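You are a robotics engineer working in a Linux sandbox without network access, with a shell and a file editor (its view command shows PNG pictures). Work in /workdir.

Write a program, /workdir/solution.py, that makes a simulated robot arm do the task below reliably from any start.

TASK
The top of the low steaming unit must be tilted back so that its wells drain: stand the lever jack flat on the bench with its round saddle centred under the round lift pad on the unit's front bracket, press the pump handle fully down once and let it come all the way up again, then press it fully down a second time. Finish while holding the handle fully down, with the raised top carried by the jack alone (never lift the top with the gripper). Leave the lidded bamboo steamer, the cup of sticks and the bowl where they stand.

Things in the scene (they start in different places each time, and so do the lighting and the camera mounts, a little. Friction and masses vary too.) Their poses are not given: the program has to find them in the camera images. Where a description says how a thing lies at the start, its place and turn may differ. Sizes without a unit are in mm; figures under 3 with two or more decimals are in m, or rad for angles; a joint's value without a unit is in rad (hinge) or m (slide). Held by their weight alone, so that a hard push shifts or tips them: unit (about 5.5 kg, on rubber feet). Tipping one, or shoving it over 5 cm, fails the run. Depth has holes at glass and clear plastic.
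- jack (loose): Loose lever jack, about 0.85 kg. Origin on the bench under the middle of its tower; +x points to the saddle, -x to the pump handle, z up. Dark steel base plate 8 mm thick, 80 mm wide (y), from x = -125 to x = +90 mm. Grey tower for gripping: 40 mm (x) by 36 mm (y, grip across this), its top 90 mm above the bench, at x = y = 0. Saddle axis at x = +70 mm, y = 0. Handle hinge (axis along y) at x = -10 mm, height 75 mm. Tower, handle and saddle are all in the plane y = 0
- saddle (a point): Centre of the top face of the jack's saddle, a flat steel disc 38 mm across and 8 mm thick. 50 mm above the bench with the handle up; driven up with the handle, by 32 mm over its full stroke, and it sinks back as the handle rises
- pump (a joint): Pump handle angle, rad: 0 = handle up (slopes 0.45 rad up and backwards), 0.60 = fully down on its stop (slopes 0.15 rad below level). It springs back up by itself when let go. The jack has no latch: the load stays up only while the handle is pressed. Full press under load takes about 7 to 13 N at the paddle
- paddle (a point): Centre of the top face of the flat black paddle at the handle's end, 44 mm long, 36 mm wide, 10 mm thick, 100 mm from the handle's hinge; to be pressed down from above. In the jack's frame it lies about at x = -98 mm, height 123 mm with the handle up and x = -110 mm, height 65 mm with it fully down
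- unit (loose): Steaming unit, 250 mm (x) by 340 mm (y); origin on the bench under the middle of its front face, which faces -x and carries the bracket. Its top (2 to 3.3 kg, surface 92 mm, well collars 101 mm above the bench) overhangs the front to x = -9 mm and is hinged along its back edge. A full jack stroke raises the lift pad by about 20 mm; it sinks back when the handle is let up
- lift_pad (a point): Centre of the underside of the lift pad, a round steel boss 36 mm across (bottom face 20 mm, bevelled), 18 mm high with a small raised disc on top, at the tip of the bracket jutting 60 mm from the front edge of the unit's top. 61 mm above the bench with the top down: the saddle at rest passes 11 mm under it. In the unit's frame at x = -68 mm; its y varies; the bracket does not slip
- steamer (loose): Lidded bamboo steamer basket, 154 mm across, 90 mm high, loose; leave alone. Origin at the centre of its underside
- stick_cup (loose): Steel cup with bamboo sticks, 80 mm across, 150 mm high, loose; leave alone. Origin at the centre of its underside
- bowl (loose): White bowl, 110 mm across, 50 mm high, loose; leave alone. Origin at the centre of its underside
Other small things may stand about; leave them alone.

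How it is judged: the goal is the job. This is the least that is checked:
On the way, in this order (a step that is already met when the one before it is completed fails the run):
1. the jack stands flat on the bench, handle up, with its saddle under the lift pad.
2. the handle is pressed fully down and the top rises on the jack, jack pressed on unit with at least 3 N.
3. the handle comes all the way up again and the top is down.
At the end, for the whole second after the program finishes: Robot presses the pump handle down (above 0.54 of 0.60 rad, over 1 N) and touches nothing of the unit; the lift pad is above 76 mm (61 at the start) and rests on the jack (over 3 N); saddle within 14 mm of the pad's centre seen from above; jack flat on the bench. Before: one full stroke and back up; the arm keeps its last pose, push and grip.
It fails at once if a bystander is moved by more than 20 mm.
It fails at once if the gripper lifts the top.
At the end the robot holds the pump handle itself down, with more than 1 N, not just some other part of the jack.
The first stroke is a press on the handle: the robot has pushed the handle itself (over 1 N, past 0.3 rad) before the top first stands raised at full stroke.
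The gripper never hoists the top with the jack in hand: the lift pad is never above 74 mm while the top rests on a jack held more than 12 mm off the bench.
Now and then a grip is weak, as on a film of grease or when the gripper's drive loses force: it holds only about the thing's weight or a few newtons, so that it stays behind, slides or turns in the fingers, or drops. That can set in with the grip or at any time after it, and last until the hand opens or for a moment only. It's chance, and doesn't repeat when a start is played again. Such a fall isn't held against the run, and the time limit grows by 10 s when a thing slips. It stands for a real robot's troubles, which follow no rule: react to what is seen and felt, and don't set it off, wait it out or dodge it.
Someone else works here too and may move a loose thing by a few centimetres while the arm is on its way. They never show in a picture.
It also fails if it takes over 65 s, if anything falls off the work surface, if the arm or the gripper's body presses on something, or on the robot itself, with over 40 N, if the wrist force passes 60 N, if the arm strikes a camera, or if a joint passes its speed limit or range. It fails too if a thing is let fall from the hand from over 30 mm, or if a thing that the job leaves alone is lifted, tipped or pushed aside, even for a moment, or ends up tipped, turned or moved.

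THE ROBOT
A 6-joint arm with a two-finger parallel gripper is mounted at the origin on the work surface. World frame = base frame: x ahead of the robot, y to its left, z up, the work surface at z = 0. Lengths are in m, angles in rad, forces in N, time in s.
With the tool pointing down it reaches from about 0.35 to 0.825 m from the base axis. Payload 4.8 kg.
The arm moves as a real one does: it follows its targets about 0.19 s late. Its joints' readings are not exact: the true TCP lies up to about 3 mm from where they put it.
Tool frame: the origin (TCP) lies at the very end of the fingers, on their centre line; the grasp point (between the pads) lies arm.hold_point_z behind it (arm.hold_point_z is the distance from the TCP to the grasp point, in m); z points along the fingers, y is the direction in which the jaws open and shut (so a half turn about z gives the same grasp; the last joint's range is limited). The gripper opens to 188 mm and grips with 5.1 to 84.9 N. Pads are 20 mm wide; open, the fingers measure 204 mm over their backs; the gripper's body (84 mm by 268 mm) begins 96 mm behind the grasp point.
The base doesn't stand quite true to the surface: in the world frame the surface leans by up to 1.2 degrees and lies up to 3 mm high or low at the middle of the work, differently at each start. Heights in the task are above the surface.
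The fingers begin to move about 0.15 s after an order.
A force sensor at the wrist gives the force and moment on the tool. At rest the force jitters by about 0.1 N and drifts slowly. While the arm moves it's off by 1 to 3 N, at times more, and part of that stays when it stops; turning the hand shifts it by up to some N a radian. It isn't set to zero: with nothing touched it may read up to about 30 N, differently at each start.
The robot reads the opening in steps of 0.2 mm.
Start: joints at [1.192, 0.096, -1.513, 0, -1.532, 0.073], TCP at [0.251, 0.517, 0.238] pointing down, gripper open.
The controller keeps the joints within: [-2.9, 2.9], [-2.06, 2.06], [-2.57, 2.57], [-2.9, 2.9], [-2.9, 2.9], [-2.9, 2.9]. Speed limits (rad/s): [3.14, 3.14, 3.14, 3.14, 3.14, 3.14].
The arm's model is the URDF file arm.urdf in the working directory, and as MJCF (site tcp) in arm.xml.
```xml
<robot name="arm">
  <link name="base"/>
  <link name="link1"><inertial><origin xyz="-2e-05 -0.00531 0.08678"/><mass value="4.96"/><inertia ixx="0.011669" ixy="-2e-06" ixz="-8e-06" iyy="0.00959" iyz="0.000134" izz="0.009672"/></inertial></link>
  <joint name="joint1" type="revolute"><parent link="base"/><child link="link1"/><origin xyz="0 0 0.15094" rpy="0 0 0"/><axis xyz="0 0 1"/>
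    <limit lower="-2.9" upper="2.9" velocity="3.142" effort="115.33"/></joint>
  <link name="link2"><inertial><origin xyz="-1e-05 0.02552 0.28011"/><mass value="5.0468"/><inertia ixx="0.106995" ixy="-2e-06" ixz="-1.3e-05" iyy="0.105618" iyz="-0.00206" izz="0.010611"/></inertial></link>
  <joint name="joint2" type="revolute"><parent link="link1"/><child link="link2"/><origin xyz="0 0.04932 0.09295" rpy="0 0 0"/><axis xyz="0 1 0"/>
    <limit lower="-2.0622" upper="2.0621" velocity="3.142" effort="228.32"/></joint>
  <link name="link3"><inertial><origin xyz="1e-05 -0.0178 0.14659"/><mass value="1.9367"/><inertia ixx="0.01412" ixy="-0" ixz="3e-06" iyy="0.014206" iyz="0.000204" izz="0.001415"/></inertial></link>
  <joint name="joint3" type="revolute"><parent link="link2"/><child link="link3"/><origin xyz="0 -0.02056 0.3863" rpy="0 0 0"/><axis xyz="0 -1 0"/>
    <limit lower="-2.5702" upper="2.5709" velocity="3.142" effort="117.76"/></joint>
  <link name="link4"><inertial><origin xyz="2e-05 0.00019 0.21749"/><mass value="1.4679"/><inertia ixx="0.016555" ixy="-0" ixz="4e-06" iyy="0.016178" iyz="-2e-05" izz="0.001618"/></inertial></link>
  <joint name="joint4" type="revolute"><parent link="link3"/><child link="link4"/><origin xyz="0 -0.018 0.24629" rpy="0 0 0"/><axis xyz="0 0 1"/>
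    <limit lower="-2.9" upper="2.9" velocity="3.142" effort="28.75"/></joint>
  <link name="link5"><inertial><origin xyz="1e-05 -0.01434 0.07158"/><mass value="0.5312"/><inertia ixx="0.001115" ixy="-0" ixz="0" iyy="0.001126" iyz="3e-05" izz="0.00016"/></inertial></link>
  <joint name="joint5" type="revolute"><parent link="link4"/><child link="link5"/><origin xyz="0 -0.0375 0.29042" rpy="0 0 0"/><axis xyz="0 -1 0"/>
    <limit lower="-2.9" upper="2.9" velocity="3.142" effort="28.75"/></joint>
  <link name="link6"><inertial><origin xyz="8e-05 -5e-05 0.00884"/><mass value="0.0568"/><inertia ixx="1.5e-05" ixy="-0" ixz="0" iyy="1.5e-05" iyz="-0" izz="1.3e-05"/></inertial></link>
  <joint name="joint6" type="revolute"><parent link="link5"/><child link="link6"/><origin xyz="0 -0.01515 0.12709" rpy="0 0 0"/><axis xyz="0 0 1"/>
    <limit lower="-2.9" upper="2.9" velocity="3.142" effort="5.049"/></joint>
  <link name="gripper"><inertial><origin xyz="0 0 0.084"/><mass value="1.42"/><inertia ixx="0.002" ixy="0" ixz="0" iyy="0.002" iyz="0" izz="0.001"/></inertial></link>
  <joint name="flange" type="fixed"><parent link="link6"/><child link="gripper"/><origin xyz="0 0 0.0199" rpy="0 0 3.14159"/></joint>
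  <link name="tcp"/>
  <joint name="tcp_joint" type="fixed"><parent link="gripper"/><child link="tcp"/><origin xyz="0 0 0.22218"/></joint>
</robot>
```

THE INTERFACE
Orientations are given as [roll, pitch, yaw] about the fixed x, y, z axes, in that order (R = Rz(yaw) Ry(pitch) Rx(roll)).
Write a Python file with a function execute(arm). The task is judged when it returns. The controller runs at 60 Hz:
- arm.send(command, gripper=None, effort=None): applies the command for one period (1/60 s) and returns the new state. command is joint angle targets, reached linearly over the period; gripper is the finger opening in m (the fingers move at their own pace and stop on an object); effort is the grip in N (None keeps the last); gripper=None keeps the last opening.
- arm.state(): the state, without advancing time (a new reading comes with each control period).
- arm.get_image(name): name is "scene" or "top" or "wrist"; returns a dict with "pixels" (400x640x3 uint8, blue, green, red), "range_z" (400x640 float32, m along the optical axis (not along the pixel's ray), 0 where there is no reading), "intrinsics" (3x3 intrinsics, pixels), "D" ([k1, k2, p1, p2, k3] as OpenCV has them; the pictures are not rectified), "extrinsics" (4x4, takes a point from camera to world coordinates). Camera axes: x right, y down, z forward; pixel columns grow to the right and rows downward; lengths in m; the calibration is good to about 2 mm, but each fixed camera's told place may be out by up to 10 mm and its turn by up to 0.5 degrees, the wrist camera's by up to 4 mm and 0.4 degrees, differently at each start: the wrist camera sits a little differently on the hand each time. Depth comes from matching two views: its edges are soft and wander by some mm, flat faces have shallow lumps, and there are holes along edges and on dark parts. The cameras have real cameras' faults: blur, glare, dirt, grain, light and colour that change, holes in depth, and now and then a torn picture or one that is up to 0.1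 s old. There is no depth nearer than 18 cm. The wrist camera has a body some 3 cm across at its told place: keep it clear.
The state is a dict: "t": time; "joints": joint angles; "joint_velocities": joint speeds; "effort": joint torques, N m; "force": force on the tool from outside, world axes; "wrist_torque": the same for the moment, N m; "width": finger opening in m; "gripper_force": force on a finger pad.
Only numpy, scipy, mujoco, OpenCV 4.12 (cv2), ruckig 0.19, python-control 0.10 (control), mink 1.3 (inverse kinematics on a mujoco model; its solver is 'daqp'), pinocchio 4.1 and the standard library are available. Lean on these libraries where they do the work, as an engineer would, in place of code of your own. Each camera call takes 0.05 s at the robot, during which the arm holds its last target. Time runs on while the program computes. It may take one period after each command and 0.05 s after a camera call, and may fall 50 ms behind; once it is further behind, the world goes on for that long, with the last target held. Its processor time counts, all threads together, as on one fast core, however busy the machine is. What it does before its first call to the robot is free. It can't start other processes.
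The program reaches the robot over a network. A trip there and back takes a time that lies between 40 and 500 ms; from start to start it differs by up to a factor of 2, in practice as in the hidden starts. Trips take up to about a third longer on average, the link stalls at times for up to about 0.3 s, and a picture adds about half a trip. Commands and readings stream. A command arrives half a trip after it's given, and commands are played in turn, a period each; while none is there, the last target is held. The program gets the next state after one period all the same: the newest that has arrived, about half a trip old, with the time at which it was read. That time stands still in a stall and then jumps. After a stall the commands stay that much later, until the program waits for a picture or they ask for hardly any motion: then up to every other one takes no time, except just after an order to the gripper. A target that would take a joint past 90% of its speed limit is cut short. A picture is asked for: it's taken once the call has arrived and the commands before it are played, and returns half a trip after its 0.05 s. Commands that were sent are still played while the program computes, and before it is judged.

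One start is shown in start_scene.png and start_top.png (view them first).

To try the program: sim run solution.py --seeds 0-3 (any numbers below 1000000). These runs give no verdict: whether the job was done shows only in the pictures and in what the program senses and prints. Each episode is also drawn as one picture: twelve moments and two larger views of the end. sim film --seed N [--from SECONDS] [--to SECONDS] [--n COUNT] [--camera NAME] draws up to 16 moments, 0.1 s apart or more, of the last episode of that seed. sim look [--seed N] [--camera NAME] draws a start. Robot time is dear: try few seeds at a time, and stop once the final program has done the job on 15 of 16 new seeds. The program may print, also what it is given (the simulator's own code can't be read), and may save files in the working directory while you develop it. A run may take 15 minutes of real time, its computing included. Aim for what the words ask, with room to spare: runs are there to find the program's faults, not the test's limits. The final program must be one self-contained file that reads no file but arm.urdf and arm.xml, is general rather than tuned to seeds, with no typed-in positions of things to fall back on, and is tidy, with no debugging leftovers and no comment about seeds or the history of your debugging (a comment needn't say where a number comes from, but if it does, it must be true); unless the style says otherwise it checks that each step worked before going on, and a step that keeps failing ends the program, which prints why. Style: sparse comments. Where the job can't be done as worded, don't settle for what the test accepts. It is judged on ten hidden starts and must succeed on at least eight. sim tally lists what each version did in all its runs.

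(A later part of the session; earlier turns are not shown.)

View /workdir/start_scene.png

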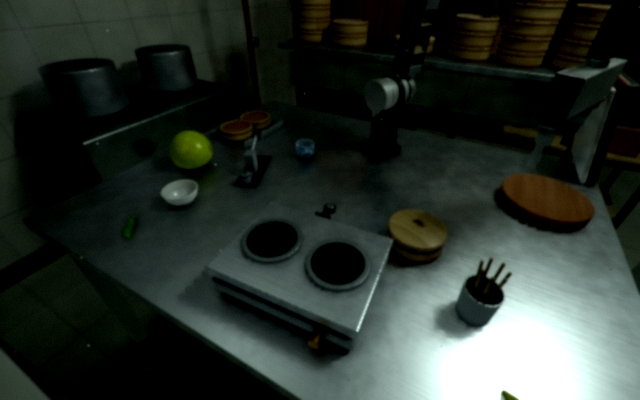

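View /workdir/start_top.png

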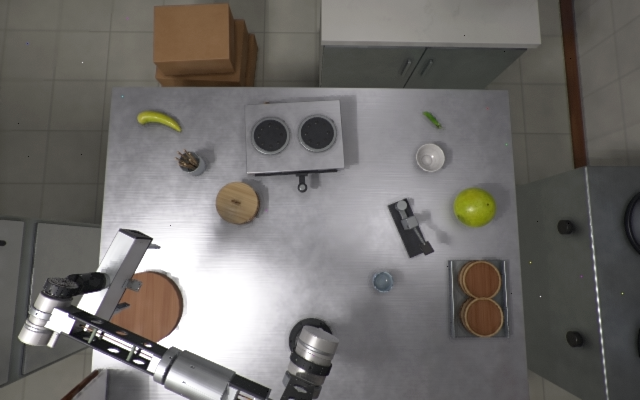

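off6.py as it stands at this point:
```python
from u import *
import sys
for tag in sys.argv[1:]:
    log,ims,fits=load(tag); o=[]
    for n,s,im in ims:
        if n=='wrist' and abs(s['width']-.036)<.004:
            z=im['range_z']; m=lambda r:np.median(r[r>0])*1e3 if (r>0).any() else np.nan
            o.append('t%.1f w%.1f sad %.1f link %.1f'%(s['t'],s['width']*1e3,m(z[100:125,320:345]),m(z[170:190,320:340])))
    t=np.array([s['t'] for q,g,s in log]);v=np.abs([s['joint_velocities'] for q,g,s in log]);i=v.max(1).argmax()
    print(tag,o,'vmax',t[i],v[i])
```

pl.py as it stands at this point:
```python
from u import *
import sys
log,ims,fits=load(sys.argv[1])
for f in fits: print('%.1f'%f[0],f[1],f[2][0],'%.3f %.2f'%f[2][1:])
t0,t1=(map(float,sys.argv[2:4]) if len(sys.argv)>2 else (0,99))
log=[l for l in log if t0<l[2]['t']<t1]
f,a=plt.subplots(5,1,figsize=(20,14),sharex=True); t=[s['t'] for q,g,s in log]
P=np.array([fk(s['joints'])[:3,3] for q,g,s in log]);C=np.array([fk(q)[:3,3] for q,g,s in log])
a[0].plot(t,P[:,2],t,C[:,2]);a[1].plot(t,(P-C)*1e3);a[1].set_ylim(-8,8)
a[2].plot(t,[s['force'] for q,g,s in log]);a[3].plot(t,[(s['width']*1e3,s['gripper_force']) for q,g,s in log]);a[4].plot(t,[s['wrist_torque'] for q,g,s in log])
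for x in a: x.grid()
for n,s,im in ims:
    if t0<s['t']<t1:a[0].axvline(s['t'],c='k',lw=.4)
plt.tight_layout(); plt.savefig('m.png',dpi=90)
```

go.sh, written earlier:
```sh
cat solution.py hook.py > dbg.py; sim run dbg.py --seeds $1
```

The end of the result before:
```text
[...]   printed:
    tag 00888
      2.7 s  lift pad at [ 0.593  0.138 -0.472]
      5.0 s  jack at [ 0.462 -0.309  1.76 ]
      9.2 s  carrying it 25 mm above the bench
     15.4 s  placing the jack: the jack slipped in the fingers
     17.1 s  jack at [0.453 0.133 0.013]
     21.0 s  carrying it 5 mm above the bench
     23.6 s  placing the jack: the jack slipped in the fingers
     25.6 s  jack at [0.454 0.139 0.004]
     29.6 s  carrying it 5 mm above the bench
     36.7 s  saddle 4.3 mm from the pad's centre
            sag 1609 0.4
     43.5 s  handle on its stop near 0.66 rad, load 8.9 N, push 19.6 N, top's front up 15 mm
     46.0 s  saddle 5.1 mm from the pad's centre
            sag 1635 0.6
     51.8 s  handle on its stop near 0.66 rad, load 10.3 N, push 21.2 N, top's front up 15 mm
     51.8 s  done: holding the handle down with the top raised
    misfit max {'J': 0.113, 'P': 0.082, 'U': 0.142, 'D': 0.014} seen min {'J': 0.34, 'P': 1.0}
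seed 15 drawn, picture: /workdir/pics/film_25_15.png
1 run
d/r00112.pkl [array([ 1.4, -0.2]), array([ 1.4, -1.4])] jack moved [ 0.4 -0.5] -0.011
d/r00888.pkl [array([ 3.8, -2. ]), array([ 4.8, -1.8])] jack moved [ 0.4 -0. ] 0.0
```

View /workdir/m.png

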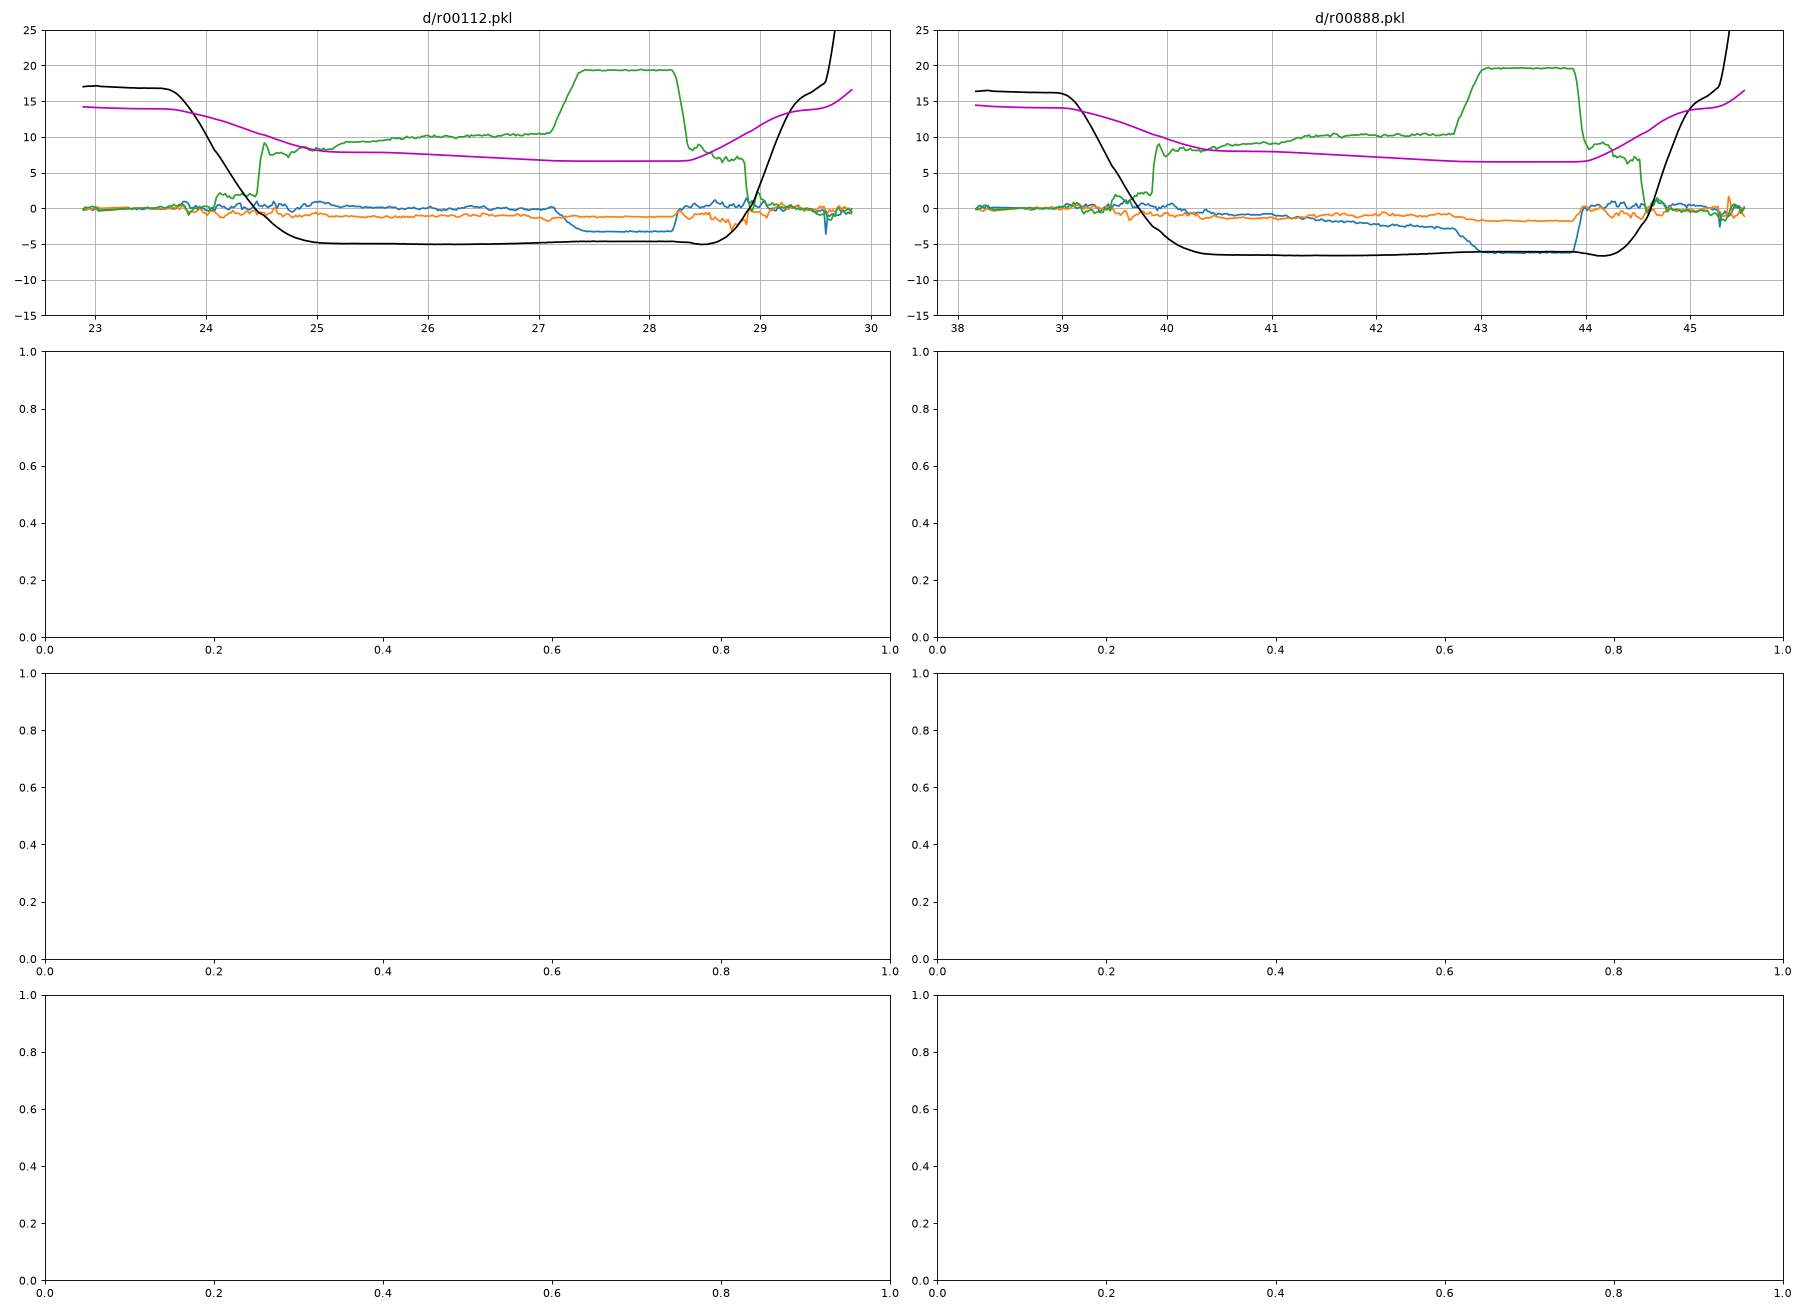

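```bash
cd /workdir; python off6.py 00888; python pl.py 00888 8 38
```

View /workdir/m.png

```text
00888 ['t9.3 w35.6 sad 207.3 link 244.3', 't13.6 w35.6 sad 204.6 link 246.7', 't13.8 w35.6 sad 204.6 link 246.4', 't21.1 w35.9 sad 207.5 link 244.1', 't22.2 w35.9 sad 211.4 link 248.5', 't22.4 w35.9 sad 212.0 link 248.9', 't29.7 w35.6 sad 207.5 link 244.1', 't30.8 w35.6 sad 207.4 link 244.2'] vmax 4.0167 [0.7245 0.0026 0.008  0.001  0.0052 2.46  ]
0.0 U [ 0.6477  0.1039 -0.472 ] 0.142 0.91
0.0 U [ 0.6524  0.1042 -0.4675] 0.105 0.88
0.0 D [ 0.4712 -0.3177  1.7773] 0.014 1.00
2.7 P [ 0.5925  0.1377 -0.472 ] 0.082 1.00
5.0 J [ 0.4615 -0.3088  1.7605] 0.095 0.71
5.0 U [ 0.6518  0.104  -0.4608] 0.087 0.82
6.8 J [ 0.4617 -0.3097  1.7583] 0.113 0.47
8.6 J [ 0.4621 -0.3096  1.7627] 0.101 0.40
9.2 J [ 0.4596 -0.3112  1.7655] 0.099 0.34
17.1 J [0.4529 0.1335 0.0126] 0.106 0.72
18.5 J [0.454  0.134  0.0193] 0.095 0.48
20.4 J [0.4544 0.134  0.0193] 0.104 0.40
21.0 J [ 0.4546  0.1371 -0.0037] 0.105 0.36
25.6 J [0.4542 0.1389 0.0042] 0.097 0.71
27.1 J [0.4553 0.1398 0.011 ] 0.099 0.48
28.9 J [ 0.4553  0.1402 -0.0002] 0.108 0.40
29.6 J [0.4562 0.1428 0.0059] 0.099 0.36
36.7 J [0.5233 0.1357 0.004 ] 0.088 0.58
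36.7 P [ 0.5895  0.1379 -0.472 ] 0.073 1.00
38.3 J [0.5224 0.135  0.0197] 0.101 0.43
38.3 U [ 0.6534  0.1072 -0.4832] 0.073 0.82
46.0 J [0.5237 0.1357 0.004 ] 0.083 0.56
46.0 P [ 0.5889  0.1377 -0.472 ] 0.061 1.00
47.7 J [0.5226 0.1345 0.004 ] 0.104 0.43
47.7 U [ 0.6522  0.1048 -0.472 ] 0.074 0.82
```

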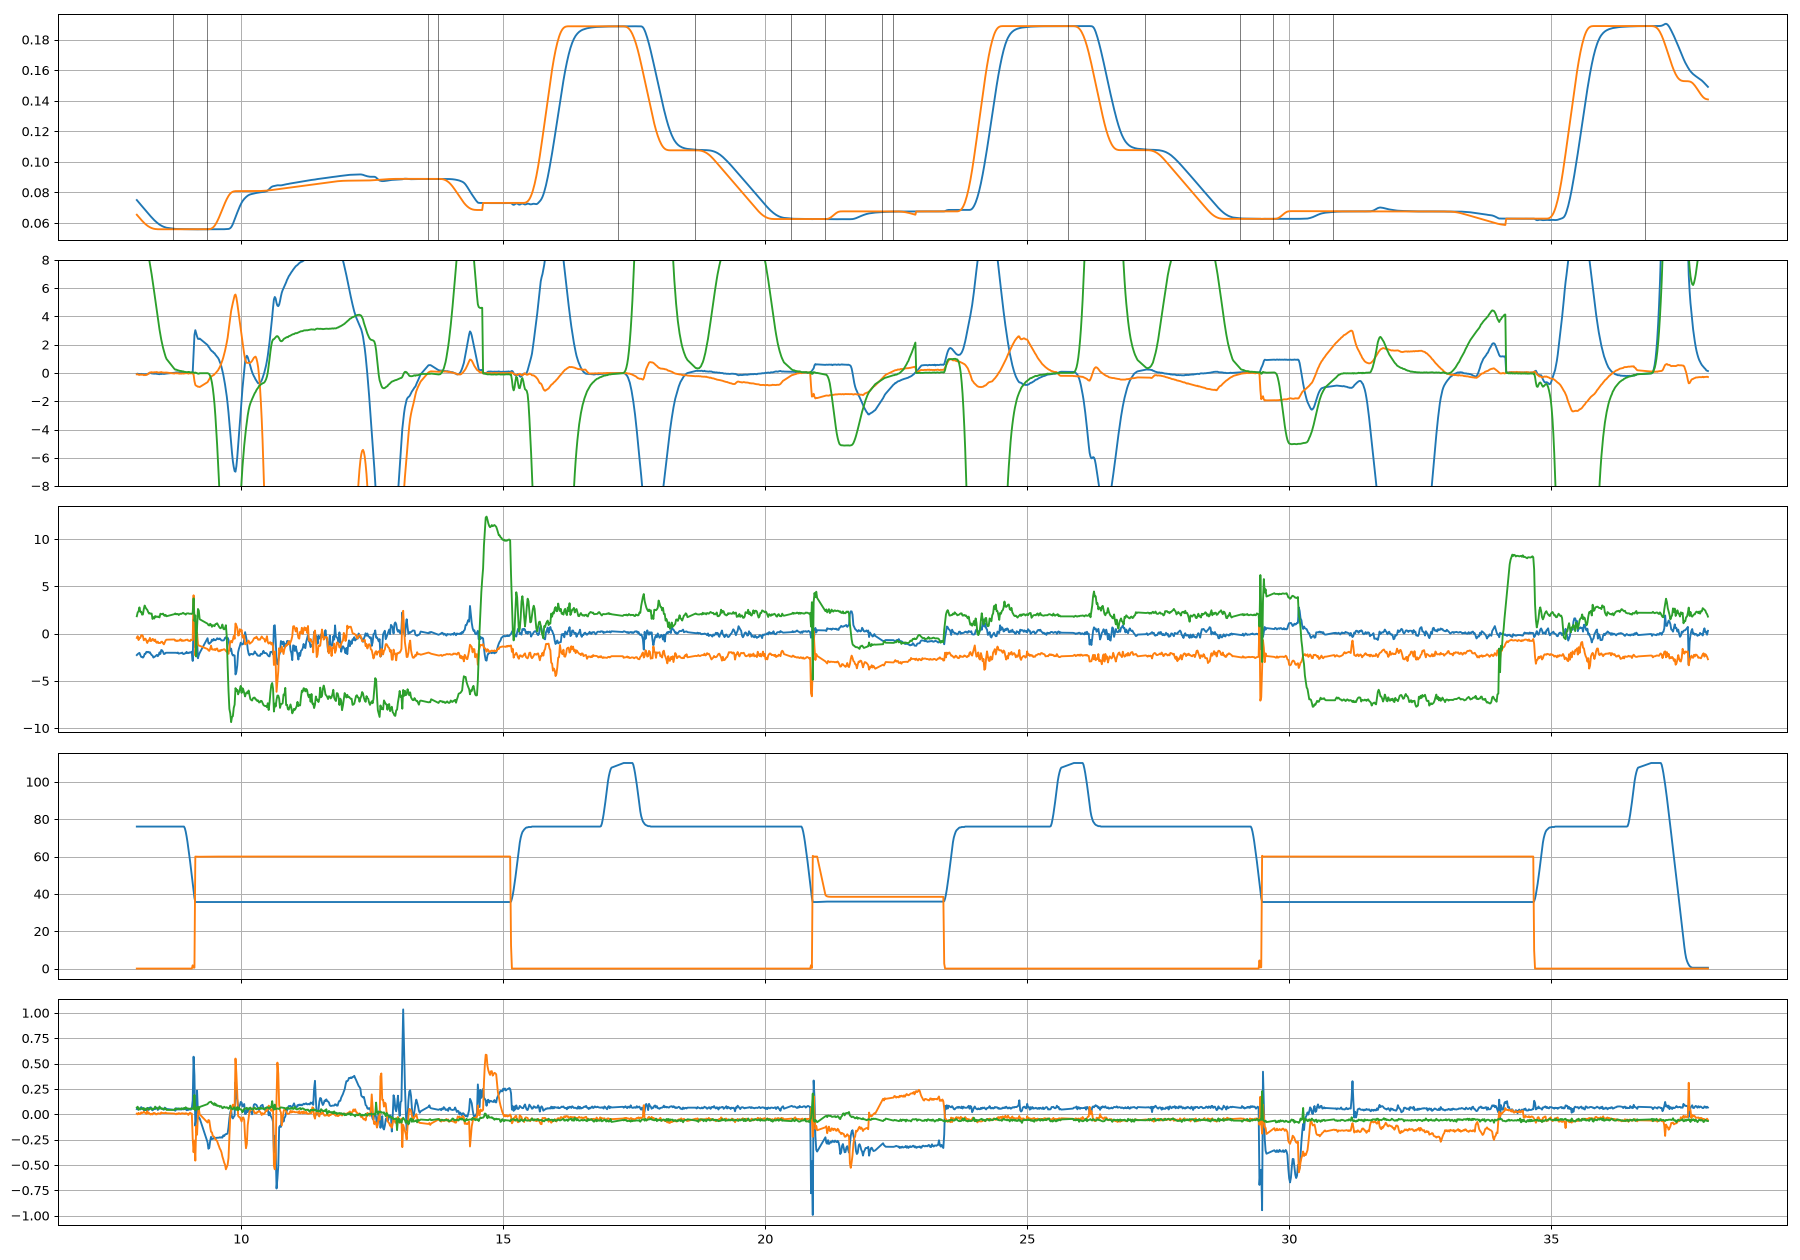

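```bash
cd /workdir; sim run solution.py --seeds 100-107
```

```text
seed 100: ran (45.19 s, 0.15 s of it while the program computed)
  peaks (forces smoothed over 0.04 s; joint_speed as a share of its limit): {'wrist_N': 19.76, 'joint_speed': 0.59}
  printed:
      2.5 s  lift pad at [0.532 0.13  0.031]
      4.0 s  jack at [ 0.324  0.369 -2.275]
      8.2 s  carrying it 25 mm above the bench
     18.7 s  jack at [0.384 0.128 0.052]
     22.6 s  carrying it 5 mm above the bench
     29.6 s  saddle 2.8 mm from the pad's centre
     35.9 s  handle on its stop near 0.61 rad, load 10.0 N, push 19.0 N, top's front up 15 mm
     38.4 s  saddle 2.1 mm from the pad's centre
     43.8 s  handle on its stop near 0.61 rad, load 10.4 N, push 19.8 N, top's front up 14 mm
     43.8 s  done: holding the handle down with the top raised
seed 101: ran (35.95 s, 0.15 s of it while the program computed)
  peaks (forces smoothed over 0.04 s; joint_speed as a share of its limit): {'wrist_N': 19.45, 'joint_speed': 0.39}
  printed:
      2.9 s  lift pad at [ 0.596 -0.074  0.401]
      5.3 s  jack at [0.434 0.409 2.718]
      9.4 s  carrying it 25 mm above the bench
     20.2 s  saddle 2.4 mm from the pad's centre
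     26.4 s  handle on its stop near 0.62 rad, load 8.5 N, push 17.9 N, top's front up 15 mm
     28.9 s  saddle 1.9 mm from the pad's centre
     34.6 s  handle on its stop near 0.62 rad, load 9.3 N, push 19.2 N, top's front up 15 mm
     34.6 s  done: holding the handle down with the top raised
seed 102: ran (33.53 s, 0.17 s of it while the program computed)
  peaks (forces smoothed over 0.04 s; joint_speed as a share of its limit): {'wrist_N': 17.16, 'joint_speed': 0.4}; upsets: ['jack was moved 26 mm at 1.8 s']
  printed:
      2.9 s  lift pad at [ 0.506 -0.048  0.108]
      4.4 s  jack at [0.455 0.276 0.669]
      8.6 s  carrying it 25 mm above the bench
     18.6 s  saddle 1.3 mm from the pad's centre
     24.4 s  handle on its stop near 0.57 rad, load 11.2 N, push 15.9 N, top's front up 15 mm
     26.8 s  saddle 1.4 mm from the pad's centre
     32.2 s  handle on its stop near 0.57 rad, load 11.4 N, push 15.7 N, top's front up 15 mm
     32.2 s  done: holding the handle down with the top raised
seed 103: ran (34.96 s, 0.18 s of it while the program computed)
  peaks (forces smoothed over 0.04 s; joint_speed as a share of its limit): {'wrist_N': 22.85, 'joint_speed': 0.69}; upsets: ['jack was moved 18 mm at 1.7 s']
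  printed:
      2.7 s  lift pad at [ 0.601  0.047 -0.021]
      4.5 s  jack at [ 0.497  0.204 -1.465]
      9.2 s  carrying it 25 mm above the bench
     19.0 s  saddle 1.1 mm from the pad's centre
     25.5 s  handle on its stop near 0.63 rad, load 10.4 N, push 21.4 N, top's front up 15 mm
     28.0 s  saddle 1.9 mm from the pad's centre
     33.6 s  handle on its stop near 0.63 rad, load 11.6 N, push 22.2 N, top's front up 14 mm
     33.6 s  done: holding the handle down with the top raised
seed 104: ran (42.27 s, 0.16 s of it while the program computed)
  peaks (forces smoothed over 0.04 s; joint_speed as a share of its limit): {'wrist_N': 20.65, 'joint_speed': 0.62}
  printed:
      2.8 s  lift pad at [ 0.601 -0.045 -0.058]
      4.8 s  jack at [ 0.555 -0.166  1.976]
      8.9 s  carrying it 25 mm above the bench
     10.8 s  placing the jack: the jack slipped in the fingers
     12.3 s  jack at [ 0.552 -0.165  1.977]
     16.5 s  carrying it 25 mm above the bench
     26.7 s  saddle 2.4 mm from the pad's centre
     33.0 s  handle on its stop near 0.61 rad, load 10.8 N, push 20.1 N, top's front up 14 mm
     35.5 s  saddle 2.9 mm from the pad's centre
     40.9 s  handle on its stop near 0.61 rad, load 11.6 N, push 20.8 N, top's front up 15 mm
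     40.9 s  done: holding the handle down with the top raised
seed 105: ran (34.28 s, 0.15 s of it while the program computed)
  peaks (forces smoothed over 0.04 s; joint_speed as a share of its limit): {'wrist_N': 22.71, 'joint_speed': 0.71}; upsets: ['jack was moved 29 mm at 3.8 s']
  printed:
      2.8 s  lift pad at [0.633 0.049 0.165]
      4.2 s  jack at [ 0.453 -0.184  0.828]
      8.4 s  carrying it 25 mm above the bench
     17.9 s  saddle 0.3 mm from the pad's centre
     24.7 s  handle on its stop near 0.65 rad, load 9.8 N, push 20.6 N, top's front up 15 mm
     27.3 s  saddle 0.9 mm from the pad's centre
     32.9 s  handle on its stop near 0.65 rad, load 11.7 N, push 22.1 N, top's front up 16 mm
     32.9 s  done: holding the handle down with the top raised
seed 106: ran (45.16 s, 0.25 s of it while the program computed)
  peaks (forces smoothed over 0.04 s; joint_speed as a share of its limit): {'wrist_N': 21.78, 'joint_speed': 0.59}
  printed:
      2.7 s  lift pad at [ 0.621  0.121 -0.122]
      4.5 s  jack at [ 0.416  0.373 -2.281]
      8.5 s  carrying it 25 mm above the bench
     18.7 s  jack at [ 0.486  0.14  -0.075]
     22.5 s  carrying it 5 mm above the bench
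     29.1 s  saddle 2.1 mm from the pad's centre
     35.7 s  handle on its stop near 0.64 rad, load 8.9 N, push 18.9 N, top's front up 14 mm
     38.1 s  saddle 3.2 mm from the pad's centre
     43.8 s  handle on its stop near 0.64 rad, load 10.6 N, push 20.9 N, top's front up 15 mm
     43.8 s  done: holding the handle down with the top raised
seed 107: ran (34.66 s, 0.09 s of it while the program computed)
  peaks (forces smoothed over 0.04 s; joint_speed as a share of its limit): {'wrist_N': 20.61, 'joint_speed': 0.48}
  printed:
      2.9 s  lift pad at [ 0.61  -0.051  0.525]
      5.6 s  jack at [ 0.378 -0.272 -2.675]
      9.6 s  carrying it 25 mm above the bench
     19.7 s  saddle 1.0 mm from the pad's centre
     25.5 s  handle on its stop near 0.57 rad, load 10.6 N, push 19.3 N, top's front up 15 mm
     27.9 s  saddle 0.6 mm from the pad's centre
     33.3 s  handle on its stop near 0.57 rad, load 11.1 N, push 19.6 N, top's front up 15 mm
     33.3 s  done: holding the handle down with the top raised
seed 100 drawn, picture: /workdir/pics/film_33_100.png
seed 101 drawn, picture: /workdir/pics/film_33_101.png
seed 102 drawn, picture: /workdir/pics/film_33_102.png
seed 103 drawn, picture: /workdir/pics/film_33_103.png
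seed 104 drawn, picture: /workdir/pics/film_33_104.png
seed 105 drawn, picture: /workdir/pics/film_33_105.png
seed 106 drawn, picture: /workdir/pics/film_33_106.png
seed 107 drawn, picture: /workdir/pics/film_33_107.png
8 run
```

```bash
cd /workdir; sim run solution.py --seeds 108-115; sim tally | tail -3
```

View /workdir/pics/film_33_102.png

```text
seed 108: ran (34.85 s, 0.11 s of it while the program computed)
  peaks (forces smoothed over 0.04 s; joint_speed as a share of its limit): {'wrist_N': 18.57, 'joint_speed': 0.73}; upsets: ['jack was moved 27 mm at 3.9 s']
  printed:
      2.7 s  lift pad at [ 0.601  0.015 -0.392]
      4.9 s  jack at [ 0.431 -0.335  1.858]
      9.1 s  carrying it 25 mm above the bench
     19.5 s  saddle 2.4 mm from the pad's centre
     25.6 s  handle on its stop near 0.59 rad, load 9.2 N, push 18.4 N, top's front up 14 mm
     28.0 s  saddle 0.6 mm from the pad's centre
     33.5 s  handle on its stop near 0.59 rad, load 9.5 N, push 18.5 N, top's front up 14 mm
     33.5 s  done: holding the handle down with the top raised
seed 109: ran (33.52 s, 0.1 s of it while the program computed)
  peaks (forces smoothed over 0.04 s; joint_speed as a share of its limit): {'wrist_N': 21.87, 'joint_speed': 0.66}
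  printed:
      2.6 s  lift pad at [ 0.551  0.053 -0.149]
      4.2 s  jack at [ 0.555  0.357 -1.039]
      8.2 s  carrying it 25 mm above the bench
     18.2 s  saddle 1.9 mm from the pad's centre
     24.4 s  handle on its stop near 0.61 rad, load 11.0 N, push 21.4 N, top's front up 15 mm
     26.8 s  saddle 2.2 mm from the pad's centre
     32.2 s  handle on its stop near 0.61 rad, load 11.9 N, push 21.6 N, top's front up 15 mm
     32.2 s  done: holding the handle down with the top raised
seed 110: ran (33.76 s)
  peaks (forces smoothed over 0.04 s; joint_speed as a share of its limit): {'wrist_N': 20.91, 'joint_speed': 0.39}
  printed:
      2.7 s  lift pad at [ 0.593 -0.016 -0.153]
      4.2 s  jack at [ 0.552 -0.207 -1.259]
      8.2 s  carrying it 25 mm above the bench
     18.0 s  saddle 0.8 mm from the pad's centre
     24.4 s  handle on its stop near 0.63 rad, load 9.5 N, push 19.4 N, top's front up 15 mm
     26.9 s  saddle 0.4 mm from the pad's centre
     32.4 s  handle on its stop near 0.63 rad, load 10.2 N, push 20.6 N, top's front up 15 mm
     32.4 s  done: holding the handle down with the top raised
seed 111: ran (34.19 s, 0.08 s of it while the program computed)
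  peaks (forces smoothed over 0.04 s; joint_speed as a share of its limit): {'wrist_N': 22.81, 'joint_speed': 0.42}
  printed:
      2.8 s  lift pad at [ 0.55  -0.056 -0.357]
      4.6 s  jack at [0.552 0.219 1.234]
      8.7 s  carrying it 25 mm above the bench
     18.6 s  saddle 1.9 mm from the pad's centre
     24.9 s  handle on its stop near 0.61 rad, load 11.6 N, push 22.0 N, top's front up 15 mm
     27.3 s  saddle 1.6 mm from the pad's centre
     32.8 s  handle on its stop near 0.61 rad, load 11.8 N, push 22.5 N, top's front up 15 mm
     32.8 s  done: holding the handle down with the top raised
seed 112: ran (32.82 s, 0.06 s of it while the program computed)
  peaks (forces smoothed over 0.04 s; joint_speed as a share of its limit): {'wrist_N': 20.23, 'joint_speed': 0.66}
  printed:
      2.6 s  lift pad at [0.591 0.032 0.349]
      4.2 s  jack at [ 0.476 -0.23   0.931]
      8.2 s  carrying it 25 mm above the bench
     17.4 s  saddle 1.1 mm from the pad's centre
     23.6 s  handle on its stop near 0.61 rad, load 9.6 N, push 19.8 N, top's front up 14 mm
     26.0 s  saddle 1.7 mm from the pad's centre
     31.5 s  handle on its stop near 0.61 rad, load 10.0 N, push 20.0 N, top's front up 14 mm
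     31.5 s  done: holding the handle down with the top raised
seed 113: ran (34.52 s, 0.15 s of it while the program computed)
  peaks (forces smoothed over 0.04 s; joint_speed as a share of its limit): {'wrist_N': 23.2, 'joint_speed': 0.68}
  printed:
      2.8 s  lift pad at [ 0.563 -0.101 -0.153]
      4.8 s  jack at [ 0.566  0.3   -1.259]
      8.8 s  carrying it 25 mm above the bench
     19.1 s  saddle 1.4 mm from the pad's centre
     25.4 s  handle on its stop near 0.61 rad, load 12.1 N, push 22.1 N, top's front up 14 mm
     27.8 s  saddle 2.9 mm from the pad's centre
     33.2 s  handle on its stop near 0.61 rad, load 12.6 N, push 22.6 N, top's front up 14 mm
     33.2 s  done: holding the handle down with the top raised
seed 114: ran (33.07 s)
  peaks (forces smoothed over 0.04 s; joint_speed as a share of its limit): {'wrist_N': 21.23, 'joint_speed': 0.39}
  printed:
      2.8 s  lift pad at [ 0.593 -0.105 -0.087]
      4.6 s  jack at [0.566 0.184 1.511]
      8.7 s  carrying it 25 mm above the bench
     18.5 s  saddle 2.6 mm from the pad's centre
     24.0 s  handle on its stop near 0.54 rad, load 10.7 N, push 20.7 N, top's front up 14 mm
     26.4 s  saddle 2.7 mm from the pad's centre
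     31.7 s  handle on its stop near 0.54 rad, load 11.4 N, push 21.2 N, top's front up 14 mm
     31.7 s  done: holding the handle down with the top raised
seed 115: ran (34.01 s, 0.11 s of it while the program computed)
  peaks (forces smoothed over 0.04 s; joint_speed as a share of its limit): {'wrist_N': 22.03, 'joint_speed': 0.74}
  printed:
      2.7 s  lift pad at [ 0.567  0.009 -0.118]
      4.9 s  jack at [ 0.457 -0.364  2.092]
      9.0 s  carrying it 25 mm above the bench
     19.3 s  saddle 1.0 mm from the pad's centre
     24.9 s  handle on its stop near 0.54 rad, load 12.5 N, push 21.7 N, top's front up 14 mm
     27.3 s  saddle 2.4 mm from the pad's centre
     32.7 s  handle on its stop near 0.54 rad, load 12.5 N, push 21.9 N, top's front up 14 mm
     32.7 s  done: holding the handle down with the top raised
seed 108 drawn, picture: /workdir/pics/film_41_108.png
seed 109 drawn, picture: /workdir/pics/film_41_109.png
seed 110 drawn, picture: /workdir/pics/film_41_110.png
seed 111 drawn, picture: /workdir/pics/film_41_111.png
seed 112 drawn, picture: /workdir/pics/film_41_112.png
seed 113 drawn, picture: /workdir/pics/film_41_113.png
seed 114 drawn, picture: /workdir/pics/film_41_114.png
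seed 115 drawn, picture: /workdir/pics/film_41_115.png
8 run
version 8, high.py: 1 runs, on seeds 15; peak wrist force 23 N, highest fall 0 mm, largest shift of a thing to be left alone 0 mm
version 9, dbg.py: 2 runs, on seeds 8,15; peak wrist force 22 N, highest fall 0 mm, largest shift of a thing to be left alone 0 mm
version 10, solution.py as it stands: 16 runs, on seeds 100-115; peak wrist force 23 N, highest fall 0 mm, largest shift of a thing to be left alone 0 mm
```

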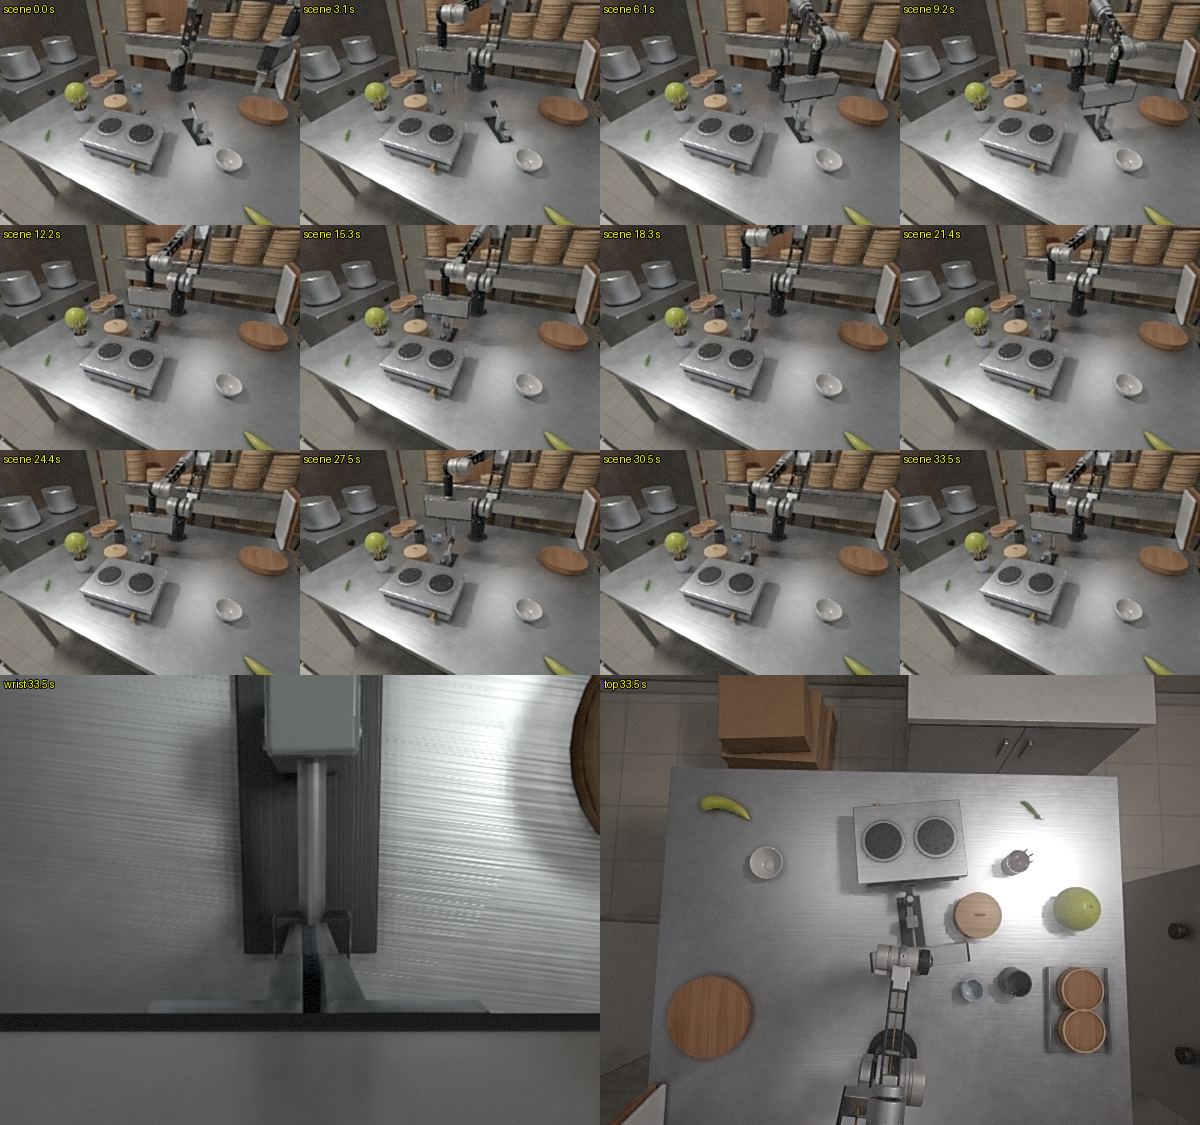

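```bash
cd /workdir; python -c "
import cv2,glob,numpy as np
T=[]
for s in range(100,116):
    i=cv2.imread(glob.glob(f'pics/film_*_{s}.png')[0]); t=np.hstack([i[675:1075,210:420],i[740:1040,780:1050].repeat(4,0).repeat(4,1)[::3,::3]]); cv2.putText(t,str(s),(5,25),0,.9,(0,255,255),2); T.append(t)
cv2.imwrite('m.png',cv2.resize(np.vstack([np.hstack(T[k:k+4]) for k in range(0,16,4)]),None,fx=.85,fy=.85,interpolation=cv2.INTER_AREA))"
mkdir -p /tmp/dev; mv d off*.py ed.py u.py pl.py hook.py go.sh dbg.py high.py probe.py l?.png m?.png /tmp/dev; rm -rf __pycache__; grep -n "#" solution.py; ls
```

View /workdir/m.png

```text
18:# Arm, and speeds of the hand
24:# Jack and unit
35:# Working heights, openings, tolerances and forces
44:# Height maps
87:# ---------------------------------------------------------------- perception
249:        # Pixels that straddle an edge hang in mid-air.
308:# ------------------------------------------------------------------ planning
367:    # Below level the paddle meets the fingertips' front edge.
369:    # The arm gives under load, so the handle trails the target's height.
374:# -------------------------------------------------------------------- motion
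493:# ------------------------------------------------------------------- the job
524:    # Looking
645:    # Placing the jack
674:            # Gripped backwards, the saddle is out of sight: set it down and take it the other way.
745:    # Pumping
799:        # The arm runs behind its targets: take back the part it has not yet played.
arm.urdf
arm.xml
m.png
pics
solution.py
start_scene.png
start_top.png
```

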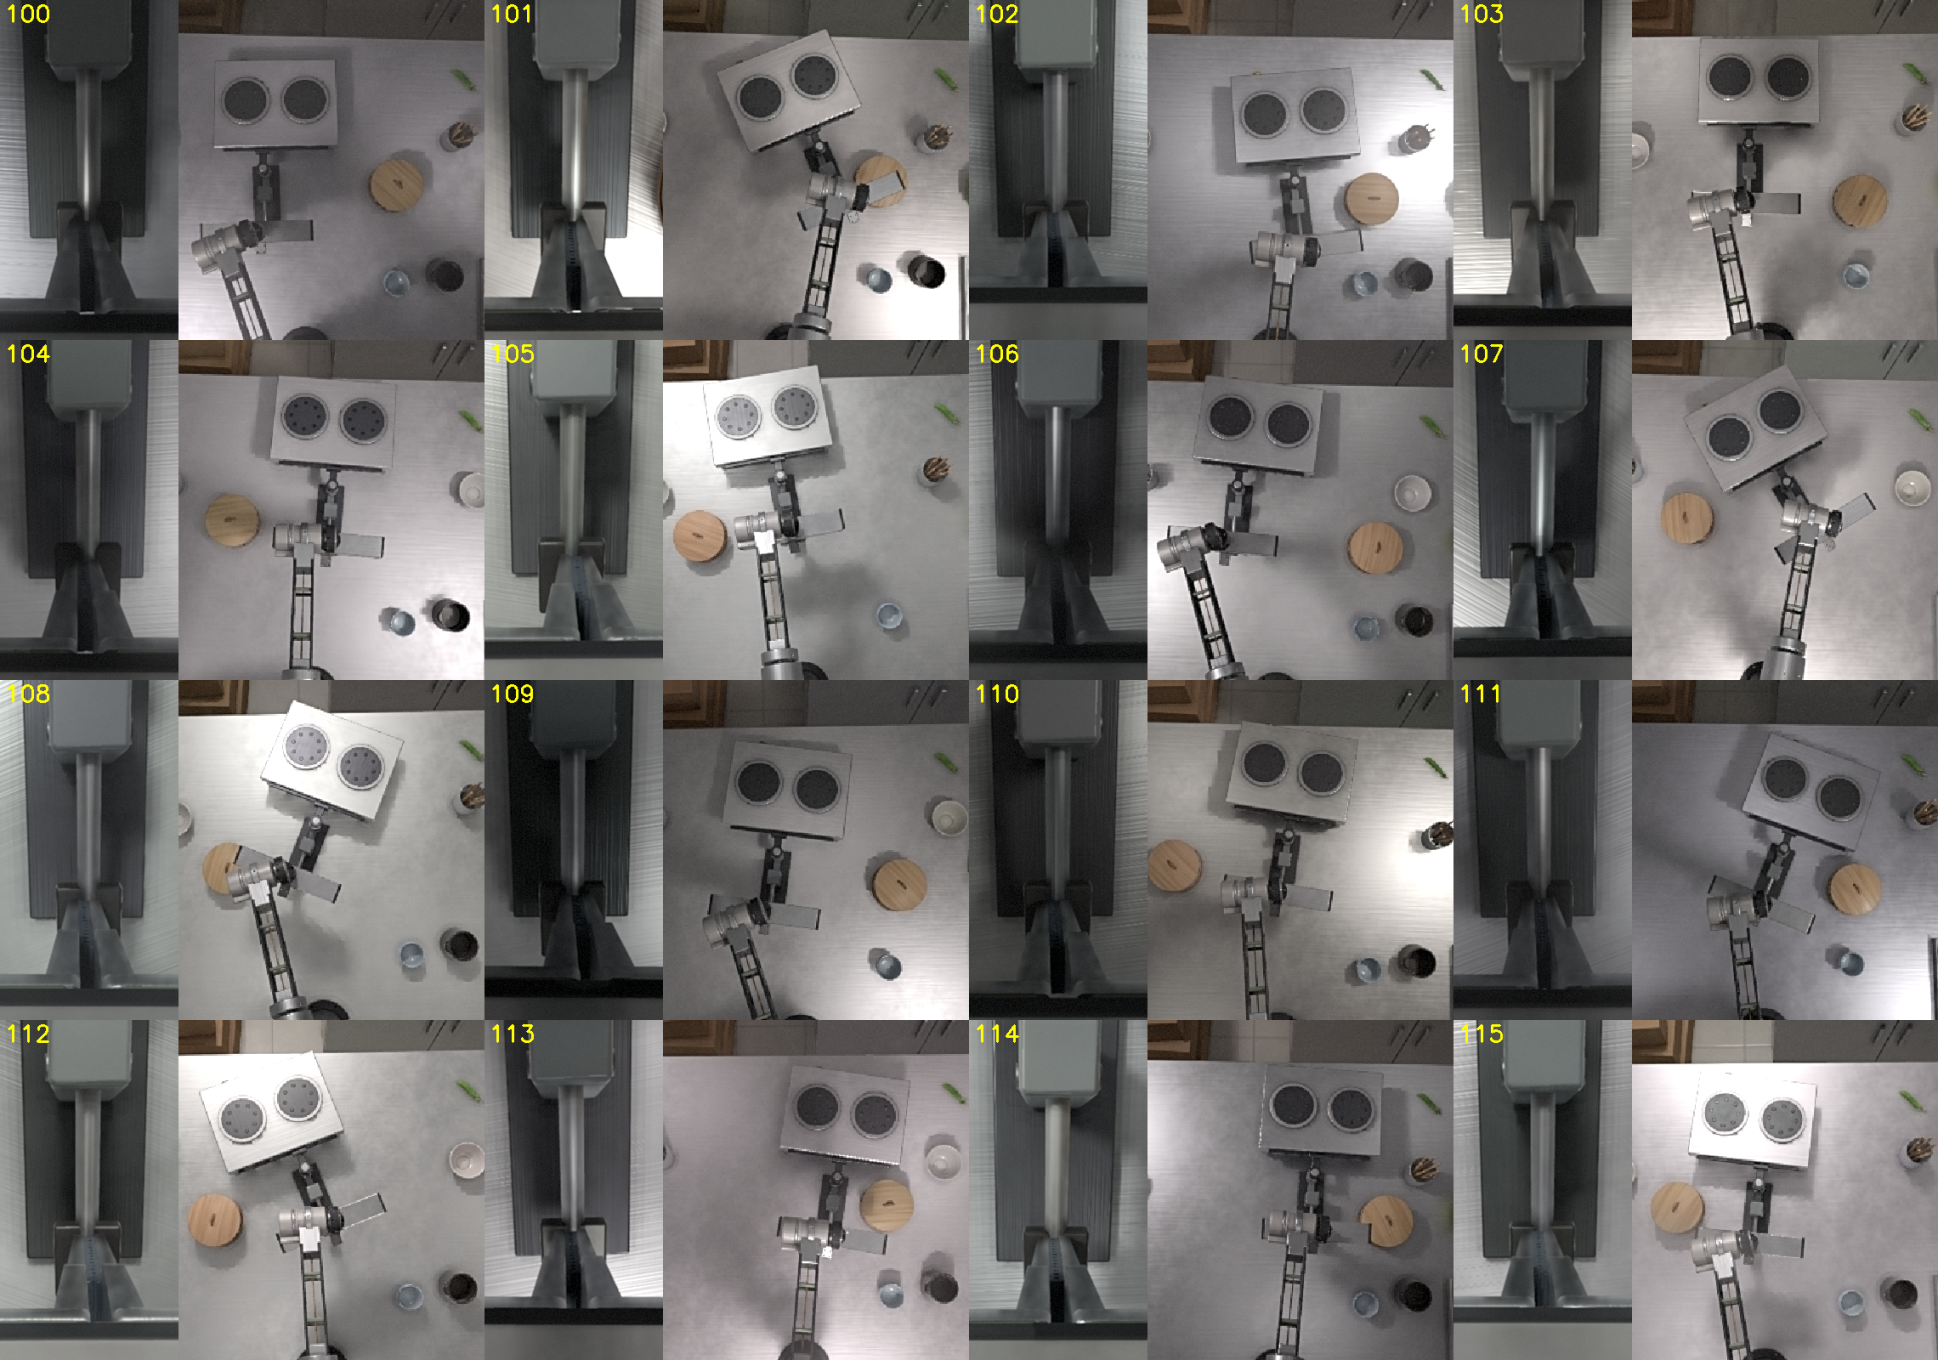

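```bash
cd /workdir; rm m.png; sim tally | tail -1
```

```text
version 10, solution.py as it stands: 16 runs, on seeds 100-115; peak wrist force 23 N, highest fall 0 mm, largest shift of a thing to be left alone 0 mm
```

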